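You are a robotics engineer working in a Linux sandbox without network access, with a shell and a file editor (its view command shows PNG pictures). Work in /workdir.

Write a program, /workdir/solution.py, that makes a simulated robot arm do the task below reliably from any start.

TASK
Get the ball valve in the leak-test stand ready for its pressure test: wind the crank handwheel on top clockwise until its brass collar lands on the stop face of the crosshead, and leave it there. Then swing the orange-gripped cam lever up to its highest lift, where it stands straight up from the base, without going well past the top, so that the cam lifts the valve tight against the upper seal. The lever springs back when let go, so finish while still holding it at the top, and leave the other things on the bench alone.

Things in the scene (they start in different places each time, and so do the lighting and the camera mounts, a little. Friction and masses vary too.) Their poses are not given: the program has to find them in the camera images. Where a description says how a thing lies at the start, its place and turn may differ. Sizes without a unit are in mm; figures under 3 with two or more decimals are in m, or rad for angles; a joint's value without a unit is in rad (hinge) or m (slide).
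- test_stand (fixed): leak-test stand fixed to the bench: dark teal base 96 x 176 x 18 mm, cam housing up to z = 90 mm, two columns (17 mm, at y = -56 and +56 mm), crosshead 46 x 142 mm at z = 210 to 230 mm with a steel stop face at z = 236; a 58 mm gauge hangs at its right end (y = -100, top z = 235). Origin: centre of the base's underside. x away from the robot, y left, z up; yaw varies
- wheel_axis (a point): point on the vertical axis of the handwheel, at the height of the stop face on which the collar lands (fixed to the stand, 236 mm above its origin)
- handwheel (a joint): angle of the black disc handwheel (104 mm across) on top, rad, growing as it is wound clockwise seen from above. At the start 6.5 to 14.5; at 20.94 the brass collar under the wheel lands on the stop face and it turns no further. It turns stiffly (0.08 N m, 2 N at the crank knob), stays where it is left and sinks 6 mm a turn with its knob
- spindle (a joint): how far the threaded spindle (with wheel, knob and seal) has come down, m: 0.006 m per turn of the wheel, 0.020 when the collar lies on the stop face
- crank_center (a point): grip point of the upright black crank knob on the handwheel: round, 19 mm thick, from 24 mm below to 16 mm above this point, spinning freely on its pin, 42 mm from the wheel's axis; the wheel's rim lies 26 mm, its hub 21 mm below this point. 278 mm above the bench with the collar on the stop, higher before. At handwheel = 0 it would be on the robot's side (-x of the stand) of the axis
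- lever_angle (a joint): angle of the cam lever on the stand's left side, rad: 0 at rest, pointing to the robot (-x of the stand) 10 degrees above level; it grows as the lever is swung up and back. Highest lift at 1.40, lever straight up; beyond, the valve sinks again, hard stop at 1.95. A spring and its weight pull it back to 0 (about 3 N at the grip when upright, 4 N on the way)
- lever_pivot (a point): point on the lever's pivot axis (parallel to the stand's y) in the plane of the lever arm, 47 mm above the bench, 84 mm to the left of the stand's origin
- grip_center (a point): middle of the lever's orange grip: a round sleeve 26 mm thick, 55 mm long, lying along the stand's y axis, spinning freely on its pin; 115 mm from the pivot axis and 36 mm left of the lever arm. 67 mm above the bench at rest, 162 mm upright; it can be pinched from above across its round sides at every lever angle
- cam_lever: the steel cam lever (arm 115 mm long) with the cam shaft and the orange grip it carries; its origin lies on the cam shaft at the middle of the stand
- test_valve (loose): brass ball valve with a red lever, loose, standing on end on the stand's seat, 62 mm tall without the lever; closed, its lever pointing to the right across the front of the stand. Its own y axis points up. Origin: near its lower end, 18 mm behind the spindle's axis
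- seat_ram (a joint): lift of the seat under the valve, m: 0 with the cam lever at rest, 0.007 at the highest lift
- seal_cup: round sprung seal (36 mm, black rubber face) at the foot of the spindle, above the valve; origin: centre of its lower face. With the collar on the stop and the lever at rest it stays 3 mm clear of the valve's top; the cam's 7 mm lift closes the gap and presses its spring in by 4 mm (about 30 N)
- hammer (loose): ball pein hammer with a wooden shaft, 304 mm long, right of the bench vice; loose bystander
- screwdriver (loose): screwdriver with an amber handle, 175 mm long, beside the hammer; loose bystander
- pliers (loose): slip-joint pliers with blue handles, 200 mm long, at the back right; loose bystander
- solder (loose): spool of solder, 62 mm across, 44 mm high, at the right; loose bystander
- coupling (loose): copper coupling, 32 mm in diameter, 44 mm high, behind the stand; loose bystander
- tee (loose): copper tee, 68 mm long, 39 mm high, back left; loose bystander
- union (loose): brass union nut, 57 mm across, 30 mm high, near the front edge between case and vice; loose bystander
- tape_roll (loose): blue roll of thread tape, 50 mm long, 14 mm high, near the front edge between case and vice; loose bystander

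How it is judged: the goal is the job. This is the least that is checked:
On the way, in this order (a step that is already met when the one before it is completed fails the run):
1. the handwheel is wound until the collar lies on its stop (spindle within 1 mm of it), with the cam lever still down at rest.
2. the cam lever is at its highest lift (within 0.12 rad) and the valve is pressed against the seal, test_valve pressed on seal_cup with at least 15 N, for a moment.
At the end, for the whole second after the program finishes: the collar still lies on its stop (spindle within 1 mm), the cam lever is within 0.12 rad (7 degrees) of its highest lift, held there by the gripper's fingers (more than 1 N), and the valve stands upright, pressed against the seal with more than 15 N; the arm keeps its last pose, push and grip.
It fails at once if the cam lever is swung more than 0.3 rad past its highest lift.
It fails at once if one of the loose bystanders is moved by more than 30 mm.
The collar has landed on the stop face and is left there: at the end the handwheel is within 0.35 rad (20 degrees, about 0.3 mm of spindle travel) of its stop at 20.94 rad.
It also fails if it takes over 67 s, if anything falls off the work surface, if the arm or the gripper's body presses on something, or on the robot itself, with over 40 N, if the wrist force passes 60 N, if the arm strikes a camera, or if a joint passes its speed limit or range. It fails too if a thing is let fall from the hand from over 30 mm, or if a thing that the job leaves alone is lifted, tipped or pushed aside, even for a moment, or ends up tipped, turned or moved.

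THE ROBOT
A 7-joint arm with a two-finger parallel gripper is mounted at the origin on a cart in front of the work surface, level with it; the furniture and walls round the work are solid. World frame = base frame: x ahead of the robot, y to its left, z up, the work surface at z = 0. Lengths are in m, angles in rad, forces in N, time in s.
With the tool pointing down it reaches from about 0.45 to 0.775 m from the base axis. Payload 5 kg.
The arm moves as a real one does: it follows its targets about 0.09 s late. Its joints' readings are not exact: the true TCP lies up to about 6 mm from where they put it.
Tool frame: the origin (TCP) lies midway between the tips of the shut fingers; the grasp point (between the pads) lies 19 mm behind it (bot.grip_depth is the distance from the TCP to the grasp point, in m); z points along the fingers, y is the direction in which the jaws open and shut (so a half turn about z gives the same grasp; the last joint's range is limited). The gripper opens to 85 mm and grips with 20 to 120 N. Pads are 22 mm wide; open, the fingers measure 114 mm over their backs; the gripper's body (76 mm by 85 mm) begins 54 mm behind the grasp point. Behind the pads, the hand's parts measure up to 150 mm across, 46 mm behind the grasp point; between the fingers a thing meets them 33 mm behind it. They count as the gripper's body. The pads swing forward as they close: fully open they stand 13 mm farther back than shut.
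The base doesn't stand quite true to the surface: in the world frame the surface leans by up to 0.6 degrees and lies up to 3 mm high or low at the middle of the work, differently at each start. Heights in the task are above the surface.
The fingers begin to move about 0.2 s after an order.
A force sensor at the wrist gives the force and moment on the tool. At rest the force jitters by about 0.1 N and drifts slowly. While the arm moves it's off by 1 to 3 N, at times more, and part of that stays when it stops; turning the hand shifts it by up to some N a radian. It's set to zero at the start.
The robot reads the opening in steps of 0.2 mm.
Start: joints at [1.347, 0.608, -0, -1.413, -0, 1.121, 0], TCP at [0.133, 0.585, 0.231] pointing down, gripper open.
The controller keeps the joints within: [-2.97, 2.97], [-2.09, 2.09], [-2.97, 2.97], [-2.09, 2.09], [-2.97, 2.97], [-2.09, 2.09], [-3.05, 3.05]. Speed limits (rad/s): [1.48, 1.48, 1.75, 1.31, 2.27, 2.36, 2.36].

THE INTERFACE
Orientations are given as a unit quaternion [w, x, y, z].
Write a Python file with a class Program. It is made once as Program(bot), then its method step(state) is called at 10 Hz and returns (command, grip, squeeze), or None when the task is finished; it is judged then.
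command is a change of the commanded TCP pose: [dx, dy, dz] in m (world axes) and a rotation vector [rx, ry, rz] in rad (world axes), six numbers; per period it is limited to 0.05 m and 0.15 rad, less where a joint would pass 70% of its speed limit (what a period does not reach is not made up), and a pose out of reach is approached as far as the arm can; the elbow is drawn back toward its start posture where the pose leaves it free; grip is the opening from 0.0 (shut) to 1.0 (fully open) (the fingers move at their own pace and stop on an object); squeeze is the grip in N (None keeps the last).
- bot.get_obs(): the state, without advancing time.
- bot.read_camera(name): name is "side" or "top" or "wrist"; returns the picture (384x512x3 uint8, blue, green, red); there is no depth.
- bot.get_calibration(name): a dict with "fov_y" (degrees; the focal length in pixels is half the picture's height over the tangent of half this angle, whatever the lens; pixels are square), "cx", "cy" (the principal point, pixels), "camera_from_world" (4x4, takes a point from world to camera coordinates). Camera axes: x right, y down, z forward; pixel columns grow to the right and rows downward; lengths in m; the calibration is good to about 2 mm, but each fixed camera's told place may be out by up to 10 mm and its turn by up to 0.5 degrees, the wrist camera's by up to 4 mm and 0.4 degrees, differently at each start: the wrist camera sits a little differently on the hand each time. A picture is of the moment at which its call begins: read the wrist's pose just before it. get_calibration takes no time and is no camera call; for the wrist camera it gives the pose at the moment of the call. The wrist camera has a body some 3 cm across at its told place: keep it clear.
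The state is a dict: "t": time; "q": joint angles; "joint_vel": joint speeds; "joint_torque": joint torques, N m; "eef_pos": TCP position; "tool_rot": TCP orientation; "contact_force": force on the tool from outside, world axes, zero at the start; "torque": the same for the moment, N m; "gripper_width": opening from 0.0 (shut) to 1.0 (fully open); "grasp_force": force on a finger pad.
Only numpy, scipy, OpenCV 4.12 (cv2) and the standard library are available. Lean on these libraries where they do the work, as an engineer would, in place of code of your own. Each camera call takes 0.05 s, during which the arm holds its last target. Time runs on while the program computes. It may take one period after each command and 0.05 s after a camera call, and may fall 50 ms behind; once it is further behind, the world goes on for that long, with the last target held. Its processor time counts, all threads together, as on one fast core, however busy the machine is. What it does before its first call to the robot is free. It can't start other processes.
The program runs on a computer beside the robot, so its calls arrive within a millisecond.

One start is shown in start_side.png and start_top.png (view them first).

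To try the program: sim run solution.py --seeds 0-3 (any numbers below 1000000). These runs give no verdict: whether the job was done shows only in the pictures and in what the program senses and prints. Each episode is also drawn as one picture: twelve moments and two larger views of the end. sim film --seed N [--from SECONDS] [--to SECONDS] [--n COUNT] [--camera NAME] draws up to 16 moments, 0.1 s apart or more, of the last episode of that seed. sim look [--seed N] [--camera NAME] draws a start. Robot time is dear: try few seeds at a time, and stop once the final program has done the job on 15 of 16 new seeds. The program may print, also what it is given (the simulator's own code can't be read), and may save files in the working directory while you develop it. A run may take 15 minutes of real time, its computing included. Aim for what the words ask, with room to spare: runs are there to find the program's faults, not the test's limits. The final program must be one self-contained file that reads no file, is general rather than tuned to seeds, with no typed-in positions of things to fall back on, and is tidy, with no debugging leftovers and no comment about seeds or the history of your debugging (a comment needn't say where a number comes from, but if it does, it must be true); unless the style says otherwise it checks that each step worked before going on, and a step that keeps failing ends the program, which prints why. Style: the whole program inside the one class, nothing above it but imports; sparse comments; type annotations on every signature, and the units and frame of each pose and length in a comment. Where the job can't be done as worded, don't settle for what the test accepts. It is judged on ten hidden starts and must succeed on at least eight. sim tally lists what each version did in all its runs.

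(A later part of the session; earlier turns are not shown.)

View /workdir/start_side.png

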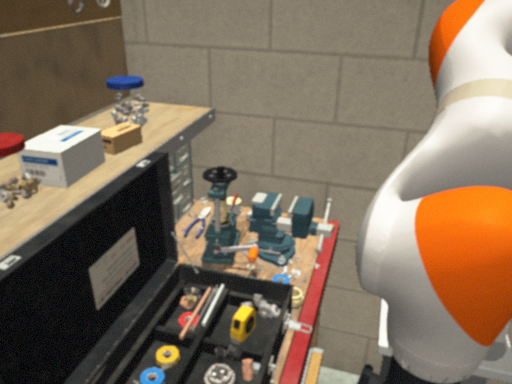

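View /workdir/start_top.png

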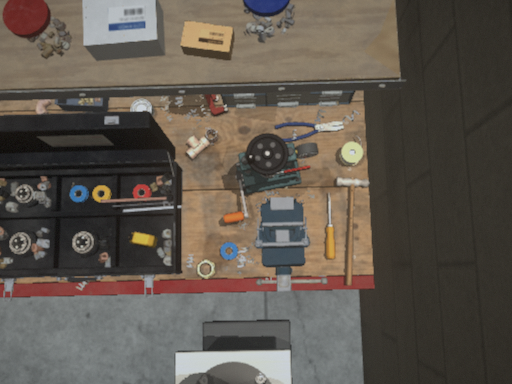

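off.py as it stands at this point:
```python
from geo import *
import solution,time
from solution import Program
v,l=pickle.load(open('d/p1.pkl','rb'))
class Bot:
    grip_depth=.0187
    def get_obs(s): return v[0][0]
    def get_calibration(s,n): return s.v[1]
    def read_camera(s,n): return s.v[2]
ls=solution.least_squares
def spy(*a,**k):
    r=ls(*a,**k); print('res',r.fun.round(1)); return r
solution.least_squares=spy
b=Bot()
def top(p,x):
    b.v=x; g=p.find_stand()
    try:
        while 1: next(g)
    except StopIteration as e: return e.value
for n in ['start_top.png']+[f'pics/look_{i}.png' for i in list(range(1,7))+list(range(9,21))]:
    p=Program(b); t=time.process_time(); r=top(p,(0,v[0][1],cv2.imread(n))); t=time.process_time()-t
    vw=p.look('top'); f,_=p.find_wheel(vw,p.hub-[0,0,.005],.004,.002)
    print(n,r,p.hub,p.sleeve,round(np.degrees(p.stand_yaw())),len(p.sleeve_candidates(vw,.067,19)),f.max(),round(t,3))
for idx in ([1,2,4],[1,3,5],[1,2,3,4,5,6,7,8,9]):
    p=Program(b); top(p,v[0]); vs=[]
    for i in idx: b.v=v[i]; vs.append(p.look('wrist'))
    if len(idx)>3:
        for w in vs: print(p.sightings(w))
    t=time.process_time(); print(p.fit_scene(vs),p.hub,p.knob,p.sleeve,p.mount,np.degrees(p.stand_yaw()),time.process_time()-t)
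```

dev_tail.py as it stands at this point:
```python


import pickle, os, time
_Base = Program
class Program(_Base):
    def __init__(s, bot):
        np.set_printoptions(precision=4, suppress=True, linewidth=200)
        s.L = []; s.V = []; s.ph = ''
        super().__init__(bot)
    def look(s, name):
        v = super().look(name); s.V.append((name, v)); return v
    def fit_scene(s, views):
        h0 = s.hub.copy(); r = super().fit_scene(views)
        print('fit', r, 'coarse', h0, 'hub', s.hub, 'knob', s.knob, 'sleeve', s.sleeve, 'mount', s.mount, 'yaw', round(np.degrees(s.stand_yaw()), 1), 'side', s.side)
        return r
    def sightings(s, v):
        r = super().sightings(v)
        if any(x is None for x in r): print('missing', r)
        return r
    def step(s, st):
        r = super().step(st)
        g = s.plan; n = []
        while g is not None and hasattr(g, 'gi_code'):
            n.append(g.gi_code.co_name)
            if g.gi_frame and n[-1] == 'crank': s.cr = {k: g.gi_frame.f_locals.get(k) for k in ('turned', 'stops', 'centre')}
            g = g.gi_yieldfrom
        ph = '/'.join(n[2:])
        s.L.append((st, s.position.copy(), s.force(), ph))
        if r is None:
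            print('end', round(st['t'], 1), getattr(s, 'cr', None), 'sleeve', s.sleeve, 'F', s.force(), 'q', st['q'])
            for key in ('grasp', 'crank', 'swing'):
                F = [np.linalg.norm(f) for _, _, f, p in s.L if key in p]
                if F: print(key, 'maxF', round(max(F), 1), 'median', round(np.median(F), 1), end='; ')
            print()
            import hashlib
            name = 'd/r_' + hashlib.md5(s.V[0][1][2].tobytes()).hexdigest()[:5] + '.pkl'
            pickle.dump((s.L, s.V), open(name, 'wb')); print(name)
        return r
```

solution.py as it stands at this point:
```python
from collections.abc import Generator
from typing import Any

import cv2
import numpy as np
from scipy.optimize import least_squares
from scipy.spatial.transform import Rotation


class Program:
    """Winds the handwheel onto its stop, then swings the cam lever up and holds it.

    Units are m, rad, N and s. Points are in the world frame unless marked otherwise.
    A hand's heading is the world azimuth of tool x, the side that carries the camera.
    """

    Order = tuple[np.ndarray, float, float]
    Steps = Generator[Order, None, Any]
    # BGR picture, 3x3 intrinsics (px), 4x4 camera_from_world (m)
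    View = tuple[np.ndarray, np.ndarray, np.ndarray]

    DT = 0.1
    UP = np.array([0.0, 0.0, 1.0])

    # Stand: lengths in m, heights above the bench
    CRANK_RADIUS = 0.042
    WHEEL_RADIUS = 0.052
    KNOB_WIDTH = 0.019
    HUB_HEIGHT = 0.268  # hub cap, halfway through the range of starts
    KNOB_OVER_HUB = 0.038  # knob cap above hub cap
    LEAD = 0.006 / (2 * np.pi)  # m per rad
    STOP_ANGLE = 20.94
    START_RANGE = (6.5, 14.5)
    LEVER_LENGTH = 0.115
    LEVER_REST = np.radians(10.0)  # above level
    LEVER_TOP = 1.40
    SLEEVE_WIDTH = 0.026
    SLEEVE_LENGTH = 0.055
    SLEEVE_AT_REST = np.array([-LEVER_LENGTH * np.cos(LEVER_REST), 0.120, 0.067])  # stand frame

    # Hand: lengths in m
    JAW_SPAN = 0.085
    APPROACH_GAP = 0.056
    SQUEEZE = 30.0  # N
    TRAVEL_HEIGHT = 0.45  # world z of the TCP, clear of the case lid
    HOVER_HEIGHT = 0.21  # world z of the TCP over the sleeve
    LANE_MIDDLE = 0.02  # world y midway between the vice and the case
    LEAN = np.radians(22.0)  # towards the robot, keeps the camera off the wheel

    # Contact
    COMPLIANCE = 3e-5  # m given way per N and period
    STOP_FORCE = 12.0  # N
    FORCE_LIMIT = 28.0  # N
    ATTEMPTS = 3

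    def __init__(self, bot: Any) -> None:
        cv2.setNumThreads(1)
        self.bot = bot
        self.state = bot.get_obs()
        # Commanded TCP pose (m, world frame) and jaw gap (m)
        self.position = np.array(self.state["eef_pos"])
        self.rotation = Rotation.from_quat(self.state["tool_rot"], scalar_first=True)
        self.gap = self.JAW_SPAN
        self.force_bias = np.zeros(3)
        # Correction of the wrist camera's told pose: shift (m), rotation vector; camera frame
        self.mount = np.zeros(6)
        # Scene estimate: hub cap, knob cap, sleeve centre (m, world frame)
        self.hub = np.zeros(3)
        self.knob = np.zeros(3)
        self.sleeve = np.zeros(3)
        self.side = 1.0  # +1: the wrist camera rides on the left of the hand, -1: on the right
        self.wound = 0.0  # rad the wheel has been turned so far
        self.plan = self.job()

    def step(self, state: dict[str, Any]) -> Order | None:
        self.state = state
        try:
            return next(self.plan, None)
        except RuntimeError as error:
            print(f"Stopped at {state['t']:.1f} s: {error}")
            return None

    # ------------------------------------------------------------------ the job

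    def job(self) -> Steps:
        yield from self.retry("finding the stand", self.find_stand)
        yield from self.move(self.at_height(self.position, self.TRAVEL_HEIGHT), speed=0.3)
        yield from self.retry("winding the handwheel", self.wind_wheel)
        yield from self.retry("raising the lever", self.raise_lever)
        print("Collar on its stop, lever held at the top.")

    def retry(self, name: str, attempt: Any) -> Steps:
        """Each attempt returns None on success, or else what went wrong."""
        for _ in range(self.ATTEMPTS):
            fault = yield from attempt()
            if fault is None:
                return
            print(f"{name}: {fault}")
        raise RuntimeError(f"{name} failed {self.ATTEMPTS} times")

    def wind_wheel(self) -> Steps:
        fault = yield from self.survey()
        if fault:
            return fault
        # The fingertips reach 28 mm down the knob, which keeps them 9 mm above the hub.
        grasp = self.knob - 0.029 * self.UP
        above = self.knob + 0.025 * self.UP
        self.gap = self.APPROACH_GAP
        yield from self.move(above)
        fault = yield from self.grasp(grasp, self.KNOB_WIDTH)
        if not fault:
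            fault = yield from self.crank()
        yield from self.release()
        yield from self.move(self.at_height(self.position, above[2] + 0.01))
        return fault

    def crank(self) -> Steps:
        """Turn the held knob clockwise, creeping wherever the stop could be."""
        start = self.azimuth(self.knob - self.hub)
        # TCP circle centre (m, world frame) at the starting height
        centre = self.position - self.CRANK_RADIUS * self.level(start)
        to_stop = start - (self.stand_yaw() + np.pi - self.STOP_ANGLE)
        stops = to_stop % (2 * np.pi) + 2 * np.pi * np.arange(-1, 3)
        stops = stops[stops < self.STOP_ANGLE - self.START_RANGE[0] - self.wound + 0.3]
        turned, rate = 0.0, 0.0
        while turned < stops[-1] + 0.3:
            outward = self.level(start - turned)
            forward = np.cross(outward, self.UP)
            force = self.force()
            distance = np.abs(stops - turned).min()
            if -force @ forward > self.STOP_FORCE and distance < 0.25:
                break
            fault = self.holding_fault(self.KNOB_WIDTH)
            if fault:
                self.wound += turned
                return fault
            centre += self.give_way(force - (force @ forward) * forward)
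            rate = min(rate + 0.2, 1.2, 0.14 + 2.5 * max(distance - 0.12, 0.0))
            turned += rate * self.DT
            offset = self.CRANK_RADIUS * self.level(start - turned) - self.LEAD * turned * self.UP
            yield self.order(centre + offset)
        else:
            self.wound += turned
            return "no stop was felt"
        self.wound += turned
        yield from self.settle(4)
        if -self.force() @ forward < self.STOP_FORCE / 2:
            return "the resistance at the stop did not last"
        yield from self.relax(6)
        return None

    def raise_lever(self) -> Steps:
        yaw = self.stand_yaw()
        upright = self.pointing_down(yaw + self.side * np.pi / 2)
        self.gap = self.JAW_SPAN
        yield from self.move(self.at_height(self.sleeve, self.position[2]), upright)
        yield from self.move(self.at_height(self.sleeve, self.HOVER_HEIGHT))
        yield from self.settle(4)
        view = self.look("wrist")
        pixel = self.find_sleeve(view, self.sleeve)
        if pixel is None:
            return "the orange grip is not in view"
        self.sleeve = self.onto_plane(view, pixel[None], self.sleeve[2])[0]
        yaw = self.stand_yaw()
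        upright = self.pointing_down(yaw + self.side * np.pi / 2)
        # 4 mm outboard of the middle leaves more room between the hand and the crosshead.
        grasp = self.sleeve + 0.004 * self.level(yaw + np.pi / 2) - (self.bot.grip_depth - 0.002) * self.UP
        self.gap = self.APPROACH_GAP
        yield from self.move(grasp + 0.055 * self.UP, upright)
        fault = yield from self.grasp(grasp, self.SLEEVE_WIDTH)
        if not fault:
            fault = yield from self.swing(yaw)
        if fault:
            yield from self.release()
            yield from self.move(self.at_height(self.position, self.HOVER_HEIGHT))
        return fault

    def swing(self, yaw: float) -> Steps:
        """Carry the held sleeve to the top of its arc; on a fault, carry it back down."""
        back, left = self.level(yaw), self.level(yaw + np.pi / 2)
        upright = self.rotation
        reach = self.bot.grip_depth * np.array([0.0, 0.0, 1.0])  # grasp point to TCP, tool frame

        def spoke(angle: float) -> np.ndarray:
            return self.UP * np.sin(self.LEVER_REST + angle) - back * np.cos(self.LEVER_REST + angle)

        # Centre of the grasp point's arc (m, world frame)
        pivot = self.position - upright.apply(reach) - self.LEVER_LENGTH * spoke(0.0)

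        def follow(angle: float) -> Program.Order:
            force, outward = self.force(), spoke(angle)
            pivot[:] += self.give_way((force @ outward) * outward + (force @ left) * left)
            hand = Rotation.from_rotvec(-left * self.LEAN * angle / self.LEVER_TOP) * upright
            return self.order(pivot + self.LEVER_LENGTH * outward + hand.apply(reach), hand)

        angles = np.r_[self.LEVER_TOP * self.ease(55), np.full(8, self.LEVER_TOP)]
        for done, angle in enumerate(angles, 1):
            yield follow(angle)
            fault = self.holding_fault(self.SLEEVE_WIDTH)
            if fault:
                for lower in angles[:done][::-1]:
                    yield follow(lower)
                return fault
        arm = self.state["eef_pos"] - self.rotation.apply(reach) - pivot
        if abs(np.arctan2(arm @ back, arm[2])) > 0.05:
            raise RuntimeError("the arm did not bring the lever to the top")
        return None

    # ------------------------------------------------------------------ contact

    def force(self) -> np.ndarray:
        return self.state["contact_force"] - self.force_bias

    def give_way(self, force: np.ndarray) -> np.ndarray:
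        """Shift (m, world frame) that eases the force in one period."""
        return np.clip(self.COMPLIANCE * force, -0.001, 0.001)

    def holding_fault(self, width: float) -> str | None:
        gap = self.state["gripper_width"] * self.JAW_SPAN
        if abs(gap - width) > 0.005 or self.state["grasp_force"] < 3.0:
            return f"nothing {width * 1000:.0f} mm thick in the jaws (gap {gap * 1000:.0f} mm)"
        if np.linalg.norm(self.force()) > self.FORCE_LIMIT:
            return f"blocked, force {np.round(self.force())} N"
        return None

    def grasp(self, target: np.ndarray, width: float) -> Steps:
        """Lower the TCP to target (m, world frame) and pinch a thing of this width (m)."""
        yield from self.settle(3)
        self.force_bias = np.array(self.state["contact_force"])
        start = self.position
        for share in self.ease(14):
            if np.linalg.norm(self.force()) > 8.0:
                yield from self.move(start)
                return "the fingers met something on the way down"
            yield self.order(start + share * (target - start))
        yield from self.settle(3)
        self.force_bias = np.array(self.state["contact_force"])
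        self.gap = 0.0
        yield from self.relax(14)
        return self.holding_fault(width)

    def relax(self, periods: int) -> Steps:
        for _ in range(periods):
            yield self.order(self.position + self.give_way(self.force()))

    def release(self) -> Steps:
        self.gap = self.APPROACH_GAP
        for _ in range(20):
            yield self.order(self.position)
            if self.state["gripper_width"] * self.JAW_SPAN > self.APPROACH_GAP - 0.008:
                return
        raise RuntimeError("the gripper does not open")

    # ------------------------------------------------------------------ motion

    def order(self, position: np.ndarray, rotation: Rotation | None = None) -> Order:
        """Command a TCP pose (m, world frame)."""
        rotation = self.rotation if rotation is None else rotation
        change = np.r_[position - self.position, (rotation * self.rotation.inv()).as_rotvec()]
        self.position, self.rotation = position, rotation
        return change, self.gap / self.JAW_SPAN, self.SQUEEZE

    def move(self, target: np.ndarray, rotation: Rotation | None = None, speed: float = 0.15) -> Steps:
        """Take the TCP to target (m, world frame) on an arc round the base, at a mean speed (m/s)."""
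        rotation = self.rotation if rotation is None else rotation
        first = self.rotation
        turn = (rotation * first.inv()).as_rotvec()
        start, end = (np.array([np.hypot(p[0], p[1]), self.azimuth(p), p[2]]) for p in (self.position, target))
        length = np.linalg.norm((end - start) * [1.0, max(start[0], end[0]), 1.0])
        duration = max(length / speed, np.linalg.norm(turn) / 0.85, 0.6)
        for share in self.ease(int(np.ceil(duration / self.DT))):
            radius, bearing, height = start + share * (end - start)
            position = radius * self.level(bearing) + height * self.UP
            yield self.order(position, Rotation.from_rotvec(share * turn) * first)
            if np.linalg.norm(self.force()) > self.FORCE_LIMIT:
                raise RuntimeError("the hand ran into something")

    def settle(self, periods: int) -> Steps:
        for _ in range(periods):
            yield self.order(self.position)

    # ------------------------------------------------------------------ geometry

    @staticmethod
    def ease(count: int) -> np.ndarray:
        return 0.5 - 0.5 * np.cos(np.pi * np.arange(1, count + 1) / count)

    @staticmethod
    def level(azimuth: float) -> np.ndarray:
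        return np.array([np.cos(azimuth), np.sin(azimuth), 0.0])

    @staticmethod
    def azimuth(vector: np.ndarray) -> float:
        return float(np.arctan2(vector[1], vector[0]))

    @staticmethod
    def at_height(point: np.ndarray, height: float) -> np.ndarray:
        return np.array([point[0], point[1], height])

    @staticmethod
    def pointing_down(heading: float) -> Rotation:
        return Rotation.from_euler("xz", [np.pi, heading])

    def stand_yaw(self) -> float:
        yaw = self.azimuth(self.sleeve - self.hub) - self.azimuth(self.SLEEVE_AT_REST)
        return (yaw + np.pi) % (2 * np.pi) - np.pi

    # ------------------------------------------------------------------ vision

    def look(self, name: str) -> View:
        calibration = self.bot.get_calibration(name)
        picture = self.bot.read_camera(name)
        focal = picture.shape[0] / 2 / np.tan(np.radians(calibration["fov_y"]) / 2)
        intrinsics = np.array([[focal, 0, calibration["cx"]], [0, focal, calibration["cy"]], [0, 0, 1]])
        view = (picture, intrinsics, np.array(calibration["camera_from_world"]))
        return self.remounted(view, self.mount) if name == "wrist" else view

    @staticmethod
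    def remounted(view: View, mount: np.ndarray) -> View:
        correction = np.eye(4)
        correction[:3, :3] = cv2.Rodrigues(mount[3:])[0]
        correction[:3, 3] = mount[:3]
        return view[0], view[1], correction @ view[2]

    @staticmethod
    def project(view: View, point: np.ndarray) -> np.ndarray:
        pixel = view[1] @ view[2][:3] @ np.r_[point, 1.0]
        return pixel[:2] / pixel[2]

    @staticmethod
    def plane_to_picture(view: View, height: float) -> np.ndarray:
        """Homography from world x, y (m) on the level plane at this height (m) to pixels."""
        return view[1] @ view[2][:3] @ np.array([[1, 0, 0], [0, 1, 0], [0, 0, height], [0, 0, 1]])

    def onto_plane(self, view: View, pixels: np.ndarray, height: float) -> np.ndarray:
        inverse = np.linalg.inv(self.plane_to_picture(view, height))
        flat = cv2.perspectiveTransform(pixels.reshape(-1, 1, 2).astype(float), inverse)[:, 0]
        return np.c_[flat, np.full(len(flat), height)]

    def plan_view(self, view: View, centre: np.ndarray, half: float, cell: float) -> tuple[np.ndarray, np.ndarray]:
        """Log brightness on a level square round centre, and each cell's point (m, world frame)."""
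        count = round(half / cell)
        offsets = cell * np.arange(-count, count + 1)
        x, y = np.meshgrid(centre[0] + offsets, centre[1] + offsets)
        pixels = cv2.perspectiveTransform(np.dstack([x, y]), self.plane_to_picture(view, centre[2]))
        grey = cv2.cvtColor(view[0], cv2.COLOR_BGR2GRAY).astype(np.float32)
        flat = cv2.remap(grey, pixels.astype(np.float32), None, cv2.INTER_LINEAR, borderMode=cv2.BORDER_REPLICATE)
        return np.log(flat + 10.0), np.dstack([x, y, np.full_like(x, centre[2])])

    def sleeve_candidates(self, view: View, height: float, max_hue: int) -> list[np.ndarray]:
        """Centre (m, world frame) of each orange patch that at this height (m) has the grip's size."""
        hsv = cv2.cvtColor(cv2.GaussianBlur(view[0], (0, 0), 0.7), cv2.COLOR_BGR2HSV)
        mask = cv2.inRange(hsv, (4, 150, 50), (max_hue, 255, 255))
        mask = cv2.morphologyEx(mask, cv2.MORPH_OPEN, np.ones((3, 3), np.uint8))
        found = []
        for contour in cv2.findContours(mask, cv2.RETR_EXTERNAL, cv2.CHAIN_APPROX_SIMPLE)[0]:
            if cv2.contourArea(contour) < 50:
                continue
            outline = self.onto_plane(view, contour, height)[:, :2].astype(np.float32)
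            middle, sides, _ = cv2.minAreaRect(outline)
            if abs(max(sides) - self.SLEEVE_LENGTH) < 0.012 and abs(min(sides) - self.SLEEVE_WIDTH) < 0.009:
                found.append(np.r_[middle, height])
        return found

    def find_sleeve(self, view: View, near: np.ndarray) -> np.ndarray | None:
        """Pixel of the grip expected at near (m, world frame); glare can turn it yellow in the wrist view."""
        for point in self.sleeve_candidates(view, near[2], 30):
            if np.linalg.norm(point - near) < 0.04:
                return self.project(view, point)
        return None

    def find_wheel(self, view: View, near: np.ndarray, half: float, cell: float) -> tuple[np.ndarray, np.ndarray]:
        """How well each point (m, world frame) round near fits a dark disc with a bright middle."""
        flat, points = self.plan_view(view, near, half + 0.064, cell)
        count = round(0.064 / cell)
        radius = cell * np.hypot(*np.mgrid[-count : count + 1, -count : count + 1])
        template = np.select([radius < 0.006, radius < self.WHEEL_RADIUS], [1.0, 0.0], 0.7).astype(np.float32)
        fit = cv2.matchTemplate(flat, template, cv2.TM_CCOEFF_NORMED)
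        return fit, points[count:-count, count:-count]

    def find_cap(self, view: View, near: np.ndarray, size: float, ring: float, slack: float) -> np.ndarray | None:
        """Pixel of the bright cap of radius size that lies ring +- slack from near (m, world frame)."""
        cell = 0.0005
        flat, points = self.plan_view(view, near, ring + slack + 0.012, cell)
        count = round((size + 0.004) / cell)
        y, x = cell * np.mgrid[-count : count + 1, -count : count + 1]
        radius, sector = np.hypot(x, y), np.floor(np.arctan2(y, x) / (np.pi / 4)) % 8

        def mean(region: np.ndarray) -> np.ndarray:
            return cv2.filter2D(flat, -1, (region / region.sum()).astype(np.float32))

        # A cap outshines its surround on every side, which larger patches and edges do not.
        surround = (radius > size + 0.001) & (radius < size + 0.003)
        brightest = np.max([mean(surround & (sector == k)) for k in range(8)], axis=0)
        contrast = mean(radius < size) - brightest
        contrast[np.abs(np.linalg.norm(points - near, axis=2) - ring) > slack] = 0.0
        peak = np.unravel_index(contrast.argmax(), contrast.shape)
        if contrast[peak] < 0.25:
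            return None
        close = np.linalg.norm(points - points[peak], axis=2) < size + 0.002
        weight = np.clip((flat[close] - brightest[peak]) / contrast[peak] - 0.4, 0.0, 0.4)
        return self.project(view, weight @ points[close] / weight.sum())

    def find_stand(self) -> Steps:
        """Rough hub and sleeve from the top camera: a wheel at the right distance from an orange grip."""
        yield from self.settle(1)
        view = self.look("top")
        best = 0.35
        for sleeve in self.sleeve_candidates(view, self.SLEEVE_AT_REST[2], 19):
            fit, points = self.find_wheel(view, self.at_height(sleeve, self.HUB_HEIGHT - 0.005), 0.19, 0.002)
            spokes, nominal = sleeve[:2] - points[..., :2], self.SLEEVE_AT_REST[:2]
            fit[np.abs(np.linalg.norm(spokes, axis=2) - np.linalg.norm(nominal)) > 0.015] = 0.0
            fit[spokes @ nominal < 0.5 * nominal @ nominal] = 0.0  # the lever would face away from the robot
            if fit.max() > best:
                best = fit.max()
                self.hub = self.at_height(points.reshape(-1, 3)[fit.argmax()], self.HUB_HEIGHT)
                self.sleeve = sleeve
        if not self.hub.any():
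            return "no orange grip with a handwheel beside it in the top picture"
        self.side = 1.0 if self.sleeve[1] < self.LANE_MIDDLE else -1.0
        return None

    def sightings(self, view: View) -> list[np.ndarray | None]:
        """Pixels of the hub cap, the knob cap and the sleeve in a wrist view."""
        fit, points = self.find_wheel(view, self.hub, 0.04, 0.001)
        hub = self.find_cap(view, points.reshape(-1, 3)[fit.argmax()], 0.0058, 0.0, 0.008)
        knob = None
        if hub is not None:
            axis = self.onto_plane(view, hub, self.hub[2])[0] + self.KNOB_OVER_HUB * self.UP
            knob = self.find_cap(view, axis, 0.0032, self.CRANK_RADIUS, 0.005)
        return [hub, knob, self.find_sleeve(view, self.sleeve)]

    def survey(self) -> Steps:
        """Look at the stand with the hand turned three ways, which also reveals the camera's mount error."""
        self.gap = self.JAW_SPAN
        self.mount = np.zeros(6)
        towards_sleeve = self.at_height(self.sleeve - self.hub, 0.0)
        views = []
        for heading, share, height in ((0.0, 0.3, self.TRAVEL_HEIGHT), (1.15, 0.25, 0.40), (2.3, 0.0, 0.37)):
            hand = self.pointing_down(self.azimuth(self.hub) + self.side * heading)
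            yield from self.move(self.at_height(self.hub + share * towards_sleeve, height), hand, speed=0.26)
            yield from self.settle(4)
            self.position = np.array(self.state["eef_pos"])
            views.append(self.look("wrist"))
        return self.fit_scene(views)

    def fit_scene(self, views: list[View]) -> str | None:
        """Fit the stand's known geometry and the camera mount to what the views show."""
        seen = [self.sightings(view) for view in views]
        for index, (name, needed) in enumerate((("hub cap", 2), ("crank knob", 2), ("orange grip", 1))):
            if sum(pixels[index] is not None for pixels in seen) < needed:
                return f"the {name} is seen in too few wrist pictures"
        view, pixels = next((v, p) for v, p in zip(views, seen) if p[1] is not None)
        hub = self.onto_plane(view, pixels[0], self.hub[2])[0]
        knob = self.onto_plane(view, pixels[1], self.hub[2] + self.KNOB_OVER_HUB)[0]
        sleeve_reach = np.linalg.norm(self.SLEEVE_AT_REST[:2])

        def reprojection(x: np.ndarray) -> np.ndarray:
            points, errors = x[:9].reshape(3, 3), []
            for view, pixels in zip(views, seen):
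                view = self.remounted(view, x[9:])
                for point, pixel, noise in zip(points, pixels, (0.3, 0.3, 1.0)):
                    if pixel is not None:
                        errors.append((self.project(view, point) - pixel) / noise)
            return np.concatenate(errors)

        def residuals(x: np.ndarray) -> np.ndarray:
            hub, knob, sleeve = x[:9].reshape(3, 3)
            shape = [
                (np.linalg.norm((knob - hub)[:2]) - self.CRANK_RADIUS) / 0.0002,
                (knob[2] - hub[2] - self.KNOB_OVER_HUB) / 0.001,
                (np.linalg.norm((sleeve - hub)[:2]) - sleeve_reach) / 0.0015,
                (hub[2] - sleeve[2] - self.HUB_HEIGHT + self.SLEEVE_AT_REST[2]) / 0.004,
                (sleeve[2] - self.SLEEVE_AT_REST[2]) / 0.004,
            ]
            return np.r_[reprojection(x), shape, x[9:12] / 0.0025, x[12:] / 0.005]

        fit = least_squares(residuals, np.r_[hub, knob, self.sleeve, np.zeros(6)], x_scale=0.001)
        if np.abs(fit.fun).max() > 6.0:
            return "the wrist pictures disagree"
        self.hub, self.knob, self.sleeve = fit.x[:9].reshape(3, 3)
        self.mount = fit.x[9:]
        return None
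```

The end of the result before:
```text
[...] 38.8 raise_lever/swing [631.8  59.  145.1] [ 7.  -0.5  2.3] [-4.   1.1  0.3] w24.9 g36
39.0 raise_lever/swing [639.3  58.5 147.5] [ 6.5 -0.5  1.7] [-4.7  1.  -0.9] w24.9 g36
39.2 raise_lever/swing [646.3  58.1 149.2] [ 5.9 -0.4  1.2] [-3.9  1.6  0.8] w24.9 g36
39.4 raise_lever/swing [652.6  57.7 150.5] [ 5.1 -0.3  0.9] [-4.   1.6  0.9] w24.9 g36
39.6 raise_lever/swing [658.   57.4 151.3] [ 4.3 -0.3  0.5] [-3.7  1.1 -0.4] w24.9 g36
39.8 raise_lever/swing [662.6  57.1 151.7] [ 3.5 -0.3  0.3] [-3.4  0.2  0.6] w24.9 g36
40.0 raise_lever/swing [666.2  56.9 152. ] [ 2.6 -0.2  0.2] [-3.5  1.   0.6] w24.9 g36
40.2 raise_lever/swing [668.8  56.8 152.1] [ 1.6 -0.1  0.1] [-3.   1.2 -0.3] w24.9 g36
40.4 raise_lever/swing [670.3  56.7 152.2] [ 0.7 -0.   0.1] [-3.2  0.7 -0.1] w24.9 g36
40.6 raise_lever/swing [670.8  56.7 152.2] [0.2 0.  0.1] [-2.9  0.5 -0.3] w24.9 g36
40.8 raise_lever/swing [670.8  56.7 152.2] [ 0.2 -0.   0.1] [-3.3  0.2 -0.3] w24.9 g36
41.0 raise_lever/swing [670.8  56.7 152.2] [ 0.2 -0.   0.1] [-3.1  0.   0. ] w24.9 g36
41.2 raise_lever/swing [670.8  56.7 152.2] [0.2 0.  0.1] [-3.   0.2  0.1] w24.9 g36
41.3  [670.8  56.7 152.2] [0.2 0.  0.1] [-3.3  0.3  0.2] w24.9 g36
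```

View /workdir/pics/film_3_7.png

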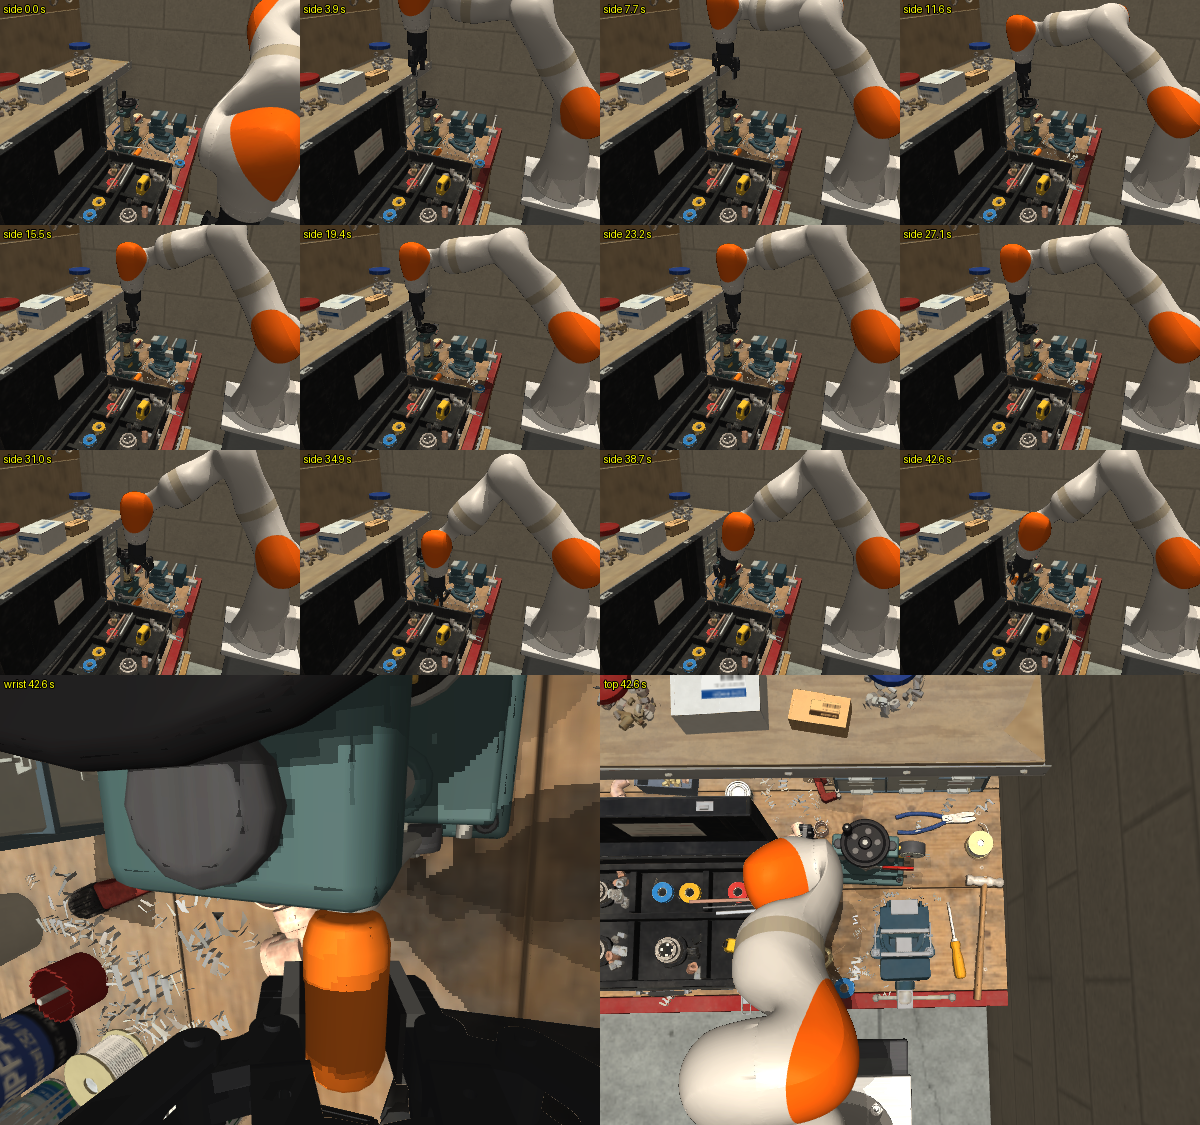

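```bash
cd /workdir; cat > off2.py <<'E'
exec(open('off.py').read().split("for n in")[0])
for n in ['start_top.png']+[f'pics/look_{i}.png' for i in list(range(1,7))+list(range(9,21))]:
    p=Program(b); b.v=(0,v[0][1],cv2.imread(n)); vw=p.look('top'); hsv=cv2.cvtColor(cv2.GaussianBlur(vw[0],(0,0),1.5),cv2.COLOR_BGR2HSV)
    out=[]
    for s in p.sleeve_candidates(vw,.067,30):
        fit,pts=p.find_wheel(vw,p.at_height(s,.263),.19,.002)
        sp,nom=s[:2]-pts[...,:2],p.SLEEVE_AT_REST[:2]
        fit[np.abs(np.linalg.norm(sp,axis=2)-.165)>.015]=0; fit[sp@nom<.5*nom@nom]=0
        u,w=p.project(vw,s).astype(int); out.append((hsv[w,u].tolist(),round(float(fit.max()),2)))
    print(n,out)
E
python3 off2.py; python3 -c "
import cv2,numpy as np
cv2.imwrite('m.png',np.hstack([cv2.resize(cv2.imread(f'pics/look_{i}.png')[100:260,120:330],None,fx=4,fy=4,interpolation=cv2.INTER_CUBIC) for i in (12,20)]))"
```

View /workdir/m.png

```text
start_top.png [([25, 161, 201], 0.3), ([13, 178, 200], 0.59)]
pics/look_1.png [([21, 171, 218], 0.33), ([11, 188, 230], 0.74)]
pics/look_2.png [([21, 172, 225], 0.32), ([11, 192, 230], 0.7)]
pics/look_3.png [([23, 166, 232], 0.32), ([12, 189, 228], 0.68)]
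pics/look_4.png [([21, 170, 219], 0.32), ([11, 187, 234], 0.51)]
pics/look_5.png [([29, 157, 221], 0.34), ([15, 183, 219], 0.7)]
pics/look_6.png [([28, 160, 219], 0.33), ([14, 183, 217], 0.65)]
pics/look_9.png [([27, 158, 197], 0.32), ([16, 173, 195], 0.51)]
pics/look_10.png [([14, 186, 204], 0.54)]
pics/look_11.png [([28, 159, 221], 0.32), ([16, 183, 219], 0.65)]
pics/look_12.png [([26, 162, 225], 0.32), ([15, 174, 223], 0.4)]
pics/look_13.png [([20, 170, 220], 0.29), ([10, 184, 226], 0.74)]
pics/look_14.png [([11, 193, 211], 0.77)]
pics/look_15.png [([24, 165, 227], 0.32), ([14, 184, 226], 0.56)]
pics/look_16.png [([21, 169, 213], 0.33), ([12, 182, 227], 0.63)]
pics/look_17.png [([12, 188, 226], 0.78)]
pics/look_18.png [([28, 156, 220], 0.32), ([15, 173, 219], 0.54)]
pics/look_19.png [([27, 160, 226], 0.31), ([14, 186, 224], 0.55)]
pics/look_20.png [([21, 171, 209], 0.32), ([11, 187, 205], 0.49)]
```

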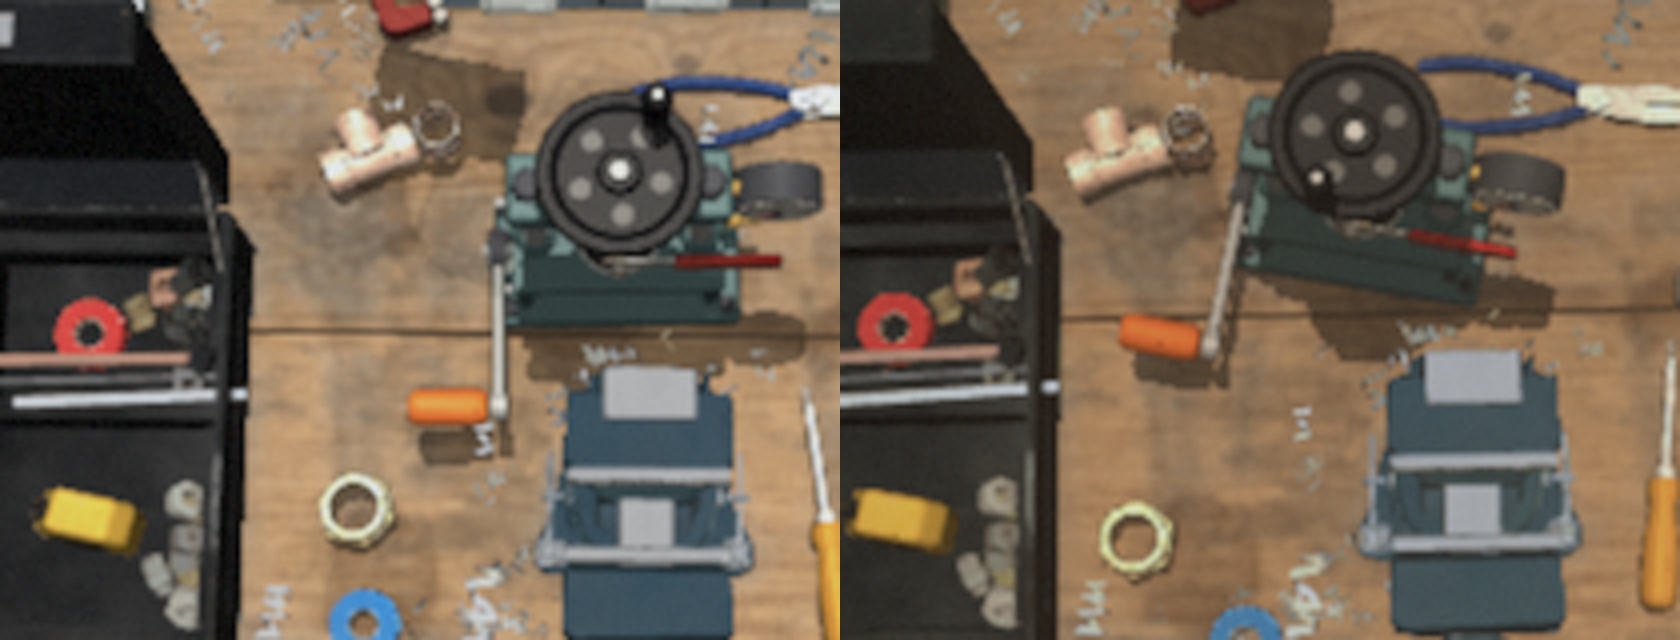

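```bash
cd /workdir; python3 - <<'E'
s=open('solution.py').read()
old=s[s.index("        template = np.select"):s.index("        return fit, points[count")]
s=s.replace(old,'''        # Rings: hub cap, hub, grey dots, rim, surroundings
        edges = [0.006, 0.019, 0.033, self.WHEEL_RADIUS]
        template = np.array([2.0, 0.0, 0.3, 0.0, 0.6], np.float32)[np.digitize(radius, edges)]
        weights = np.clip(0.008 / (radius + 1e-6), 0.0, 1.0) ** 0.5 * (radius < 0.064)
        fit = cv2.matchTemplate(flat, template, cv2.TM_CCOEFF_NORMED, mask=weights.astype(np.float32))
        fit = np.nan_to_num(fit, posinf=0.0, neginf=0.0)
''')
open('solution.py','w').write(s)
E
python3 off2.py
```

```text
start_top.png [([25, 161, 201], 0.28), ([13, 178, 200], 0.68)]
pics/look_1.png [([21, 171, 218], 0.28), ([11, 188, 230], 0.68)]
pics/look_2.png [([21, 172, 225], 0.27), ([11, 192, 230], 0.69)]
pics/look_3.png [([23, 166, 232], 0.25), ([12, 189, 228], 0.66)]
pics/look_4.png [([21, 170, 219], 0.27), ([11, 187, 234], 0.58)]
pics/look_5.png [([29, 157, 221], 0.26), ([15, 183, 219], 0.67)]
pics/look_6.png [([28, 160, 219], 0.26), ([14, 183, 217], 0.64)]
pics/look_9.png [([27, 158, 197], 0.27), ([16, 173, 195], 0.65)]
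pics/look_10.png [([14, 186, 204], 0.61)]
pics/look_11.png [([28, 159, 221], 0.26), ([16, 183, 219], 0.63)]
pics/look_12.png [([26, 162, 225], 0.26), ([15, 174, 223], 0.57)]
pics/look_13.png [([20, 170, 220], 0.3), ([10, 184, 226], 0.69)]
pics/look_14.png [([11, 193, 211], 0.68)]
pics/look_15.png [([24, 165, 227], 0.26), ([14, 184, 226], 0.63)]
pics/look_16.png [([21, 169, 213], 0.3), ([12, 182, 227], 0.7)]
pics/look_17.png [([12, 188, 226], 0.68)]
pics/look_18.png [([28, 156, 220], 0.27), ([15, 173, 219], 0.65)]
pics/look_19.png [([27, 160, 226], 0.24), ([14, 186, 224], 0.63)]
pics/look_20.png [([21, 171, 209], 0.28), ([11, 187, 205], 0.64)]
```

```bash
cd /workdir; python3 - <<'E'
s=open('solution.py').read()
def rep(a,b):
    global s
    assert s.count(a)==1,(a,s.count(a)); s=s.replace(a,b)
rep(", height: float, max_hue: int)",", height: float)")
rep("(max_hue, 255, 255)","(30, 255, 255)")
rep("near[2], 30)","near[2])")
rep("self.SLEEVE_AT_REST[2], 19)","self.SLEEVE_AT_REST[2])")
rep('; glare can turn it yellow in the wrist view."""','."""')
rep("(30, 255, 255))\n","(30, 255, 255))  # glare turns orange yellow\n")
rep("best = 0.35","best = 0.42")
rep("        self.side = 1.0  # +1: the wrist camera rides on the left of the hand, -1: on the right\n","")
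rep("        self.side = 1.0 if self.sleeve[1] < self.LANE_MIDDLE else -1.0\n","")
rep("((0.0, 0.3, self.TRAVEL_HEIGHT), (1.15, 0.25, 0.40), (2.3, 0.0, 0.37))","((0.0, 0.3, self.TRAVEL_HEIGHT), (-1.15, 0.25, 0.40), (-2.3, 0.0, 0.37))")
rep("self.azimuth(self.hub) + self.side * heading","self.azimuth(self.hub) + heading")
rep('''        yaw = self.stand_yaw()
        upright = self.pointing_down(yaw + self.side * np.pi / 2)
        self.gap = self.JAW_SPAN
        yield from self.move(self.at_height(self.sleeve, self.position[2]), upright)
''','''        # The camera sticks out along the sleeve: face it away from the nearer of vice and case.
        camera_side = np.pi / 2 if self.sleeve[1] < self.LANE_MIDDLE else -np.pi / 2
        self.gap = self.JAW_SPAN
        yield from self.move(self.at_height(self.sleeve, self.position[2]), self.stand_yaw() + camera_side)
''')
rep('''        upright = self.pointing_down(yaw + self.side * np.pi / 2)
''','')
rep("self.move(grasp + 0.055 * self.UP, upright)","self.move(grasp + 0.055 * self.UP, yaw + camera_side)")
rep('''            hand = self.pointing_down(self.azimuth(self.hub) + heading)
            yield from self.move(self.at_height(self.hub + share * towards_sleeve, height), hand, speed=0.26)
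''','''            spot = self.at_height(self.hub + share * towards_sleeve, height)
            yield from self.move(spot, self.azimuth(self.hub) + heading, speed=0.26)
''')
a=s.index("    def move("); b=s.index("    def settle(")
s=s[:a]+'''    def move(self, target: np.ndarray, heading: float | None = None, speed: float = 0.15) -> Steps:
        """Take the TCP, pointing down, round the base to target (m, world frame) at a mean speed (m/s).

        The heading never passes through +-pi, which keeps the last joint within its range.
        """
        present = self.azimuth(self.rotation.apply([1.0, 0.0, 0.0]))
        start, end = (
            np.array([np.hypot(point[0], point[1]), self.azimuth(point), point[2], turn])
            for point, turn in ((self.position, present), (target, present if heading is None else heading))
        )
        change = end - start
        length = np.linalg.norm(change[:3] * [1.0, max(start[0], end[0]), 1.0])
        duration = max(length / speed, abs(change[3]) / 0.85, 0.6)
        for share in self.ease(int(np.ceil(duration / self.DT))):
            radius, bearing, height, turn = start + share * change
            position = radius * self.level(bearing) + height * self.UP
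            yield self.order(position, Rotation.from_euler("xz", [np.pi, turn]))
            if np.linalg.norm(self.force()) > self.FORCE_LIMIT:
                raise RuntimeError("the hand ran into something")

'''+s[b:]
rep('''    @staticmethod
    def pointing_down(heading: float) -> Rotation:
        return Rotation.from_euler("xz", [np.pi, heading])

''','')
rep('''        stops = to_stop % (2 * np.pi) + 2 * np.pi * np.arange(-1, 3)
        stops = stops[stops < self.STOP_ANGLE - self.START_RANGE[0] - self.wound + 0.3]
        turned, rate = 0.0, 0.0
        while turned < stops[-1] + 0.3:
''','''        most, least = self.STOP_ANGLE - np.array(self.START_RANGE) - self.wound
        stops = to_stop % (2 * np.pi) + 2 * np.pi * np.arange(-1, 4)
        stops = stops[stops > least - 0.3]
        turned, rate = 0.0, 0.0
        while turned < most + 0.3:
''')
rep("from collections.abc import Generator","from collections.abc import Callable, Generator")
rep("attempt: Any)","attempt: Callable[[], Steps])")
rep("self.bot.grip_depth * np.array([0.0, 0.0, 1.0])","np.array([0.0, 0.0, self.bot.grip_depth])")
open('solution.py','w').write(s)
E
sed -i "s/, 'side', s.side//" dev_tail.py; sed -i 's/(vw,.067,19)/(vw,.067)/' off.py; python3 off.py | tail -16 | cut -c1-200; cat solution.py dev_tail.py > dev.py; time sim run dev.py --seeds 2,3,12,14
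```

```text
None [ 0.6553 -0.0671  0.2713] [ 0.6819 -0.0997  0.3101] [0.5501 0.0612 0.0707] [-0.0009 -0.0002 -0.0016 -0.0051  0.001   0.0005] -3.9942903354885946 1.2989615049999998
res [ 0.7  0.1 -0.3  0.  -0.7 -0.4 -0.   0.2 -0.2  0.1 -0.3 -0.4  0.1  0.2  0.  -0.3 -0.1 -0.6  0.2  0.8  0.6 -0.3  1.1 -0.4  0.1 -0.7 -0.7  0.3  0.1]
None [ 0.6552 -0.0672  0.2713] [ 0.6818 -0.0997  0.3101] [0.5503 0.0614 0.0715] [-0.0011  0.0003 -0.0017 -0.0037  0.0014  0.0007] -4.1326504426573285 1.2698881320000002
[array([279.3375, 167.4018]), array([325.8378, 144.6172]), array([183.0496, 207.4694])]
[array([284.3783, 180.9576]), array([297.1704, 129.7042]), array([260.4757, 261.8627])]
[array([281.5457, 177.1415]), array([241.6341, 140.5259]), array([351.9025, 234.9314])]
[array([276.5944, 176.4183]), array([211.8045, 185.3532]), array([404.338 , 149.8943])]
[array([279.9975, 197.2313]), array([199.6635, 212.6221]), array([420.546 , 158.3307])]
[array([95.7726, 30.5182]), None, array([278.6316, 143.9801])]
[None, None, array([285.9672, 172.5112])]
[None, None, array([316.0384, 168.5693])]
[None, None, array([297.2322, 155.8626])]
res [  4.1  -1.5   3.1   3.4   9.5   3.2  -3.2  -3.   -4.7   5.8   8.6  -2.1  -4.4   1.1  -0.5   6.6   3.5  -4.9  -1.9   4.7   3.6   3.8  -2.2  -3.4
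  -5.5  -2.1   9.3  -6.7  -3.5  -3.8  -1.6 -11.3  -1.3   8.2  -3.   10.9  -1.2  -4.5  -1.2   1.8  24.    5.5   1.2  -4.7  -2.6  -3.    5.5   3.4
   1.7   6.8 -15.2]
the wrist pictures disagree [ 0.6598 -0.0644  0.268 ] [0. 0. 0.] [0.5538 0.0616 0.067 ] [0. 0. 0. 0. 0. 0.] -3.270225582200025 2.6887103359999998
seed 2: ran (42.6 s, 0.25 s of it while the program computed)
  peaks (forces smoothed over 0.04 s; joint_speed as a share of its limit): {'wrist_N': 18.77, 'joint_speed': 0.6}
  printed:
    fit None coarse [ 0.6478 -0.1154  0.268 ] hub [ 0.6362 -0.1175  0.2681] knob [ 0.6157 -0.1542  0.3064] sleeve [ 0.4971 -0.0276  0.0689] mount [ 0.0009  0.0029  0.0001 -0.0009  0.0015  0.0035] yaw 13.8
    Collar on its stop, lever held at the top.
    end 41.3 {'turned': np.float64(9.241003422521953), 'stops': array([ 9.1941, 15.4772, 21.7604]), 'centre': array([ 0.6361, -0.118 ,  0.2786])} sleeve [ 0.4981 -0.031   0.0689] F [-2.6514 -0.6774  0.1076] q [-0.1518  0.5726  0.132  -1.8001  0.1076  0.4087 -1.9702]
    grasp maxF 3.2 median 0.5; crank maxF 18.6 median 2.9; swing maxF 5.3 median 3.6; 
    d/r_d0d02.pkl
seed 3: ran (24.72 s, 1.22 s of it while the program computed)
  peaks (forces smoothed over 0.04 s; joint_speed as a share of its limit): {'wrist_N': 3.42, 'joint_speed': 0.6}
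  printed:
    fit the wrist pictures disagree coarse [ 0.6322 -0.0139  0.268 ] hub [ 0.6322 -0.0139  0.268 ] knob [0. 0. 0.] sleeve [0.4742 0.0341 0.067 ] mount [0. 0. 0. 0. 0. 0.] yaw 29.8
    winding the handwheel: the wrist pictures disagree
    fit the wrist pictures disagree coarse [ 0.6322 -0.0139  0.268 ] hub [ 0.6322 -0.0139  0.268 ] knob [0. 0. 0.] sleeve [0.4742 0.0341 0.067 ] mount [0. 0. 0. 0. 0. 0.] yaw 29.8
    winding the handwheel: the wrist pictures disagree
    fit the wrist pictures disagree coarse [ 0.6322 -0.0139  0.268 ] hub [ 0.6322 -0.0139  0.268 ] knob [0. 0. 0.] sleeve [0.4742 0.0341 0.067 ] mount [0. 0. 0. 0. 0. 0.] yaw 29.8
    winding the handwheel: the wrist pictures disagree
    Stopped at 23.0 s: winding the handwheel failed 3 times
    end 23.0 None sleeve [0.4742 0.0341 0.067 ] F [-0.3928 -0.1464 -0.2263] q [ 0.0729  0.5963 -0.1709 -1.0771  0.0961  1.4754  2.2438]
    
    d/r_4f2fd.pkl
seed 12: ran (37.81 s, 0.66 s of it while the program computed)
  peaks (forces smoothed over 0.04 s; joint_speed as a share of its limit): {'wrist_N': 16.81, 'joint_speed': 0.6}
  printed:
    fit None coarse [ 0.6674 -0.0748  0.268 ] hub [ 0.6651 -0.0829  0.2715] knob [ 0.6435 -0.0468  0.31  ] sleeve [0.5843 0.0605 0.0701] mount [ 0.0002 -0.0012 -0.0016 -0.0013 -0.0028  0.0037] yaw -14.0
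    Collar on its stop, lever held at the top.
    end 36.5 {'turned': np.float64(7.63871962031162), 'stops': array([ 7.5857, 13.8689, 20.152 ]), 'centre': array([ 0.665 , -0.0832,  0.2821])} sleeve [0.585  0.0601 0.0701] F [-2.3856  0.1193 -0.084 ] q [ 0.1774  0.7332 -0.1068 -1.4956 -0.1133  0.558   2.0133]
    grasp maxF 5.5 median 0.6; crank maxF 16.6 median 3.0; swing maxF 6.2 median 3.8; 
    d/r_a5c7d.pkl
seed 14: ran (43.2 s, 0.45 s of it while the program computed)
  peaks (forces smoothed over 0.04 s; joint_speed as a share of its limit): {'wrist_N': 17.37, 'joint_speed': 0.6}
  printed:
    fit None coarse [ 0.6517 -0.1698  0.268 ] hub [ 0.65   -0.1826  0.2696] knob [ 0.637  -0.2224  0.3084] sleeve [ 0.5676 -0.0397  0.0686] mount [ 0.0019  0.0021 -0.      0.0003 -0.0032  0.003 ] yaw -13.4
    Collar on its stop, lever held at the top.
    end 41.9 {'turned': np.float64(9.915672865189611), 'stops': array([ 9.8621, 16.1453, 22.4285]), 'centre': array([ 0.6497, -0.1828,  0.2798])} sleeve [ 0.568  -0.0436  0.0686] F [-2.0218  0.4974  0.3162] q [-0.0391  0.6973 -0.0471 -1.5648 -0.0568  0.5016 -1.3722]
    grasp maxF 2.3 median 0.6; crank maxF 17.4 median 3.1; swing maxF 5.1 median 3.4; 
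    d/r_e5d85.pkl
seed 2 drawn, picture: /workdir/pics/film_7_2.png
seed 3 drawn, picture: /workdir/pics/film_7_3.png
seed 12 drawn, picture: /workdir/pics/film_7_12.png
seed 14 drawn, picture: /workdir/pics/film_7_14.png
4 run

real	3m44.519s
user	0m0.049s
sys	0m0.008s
```

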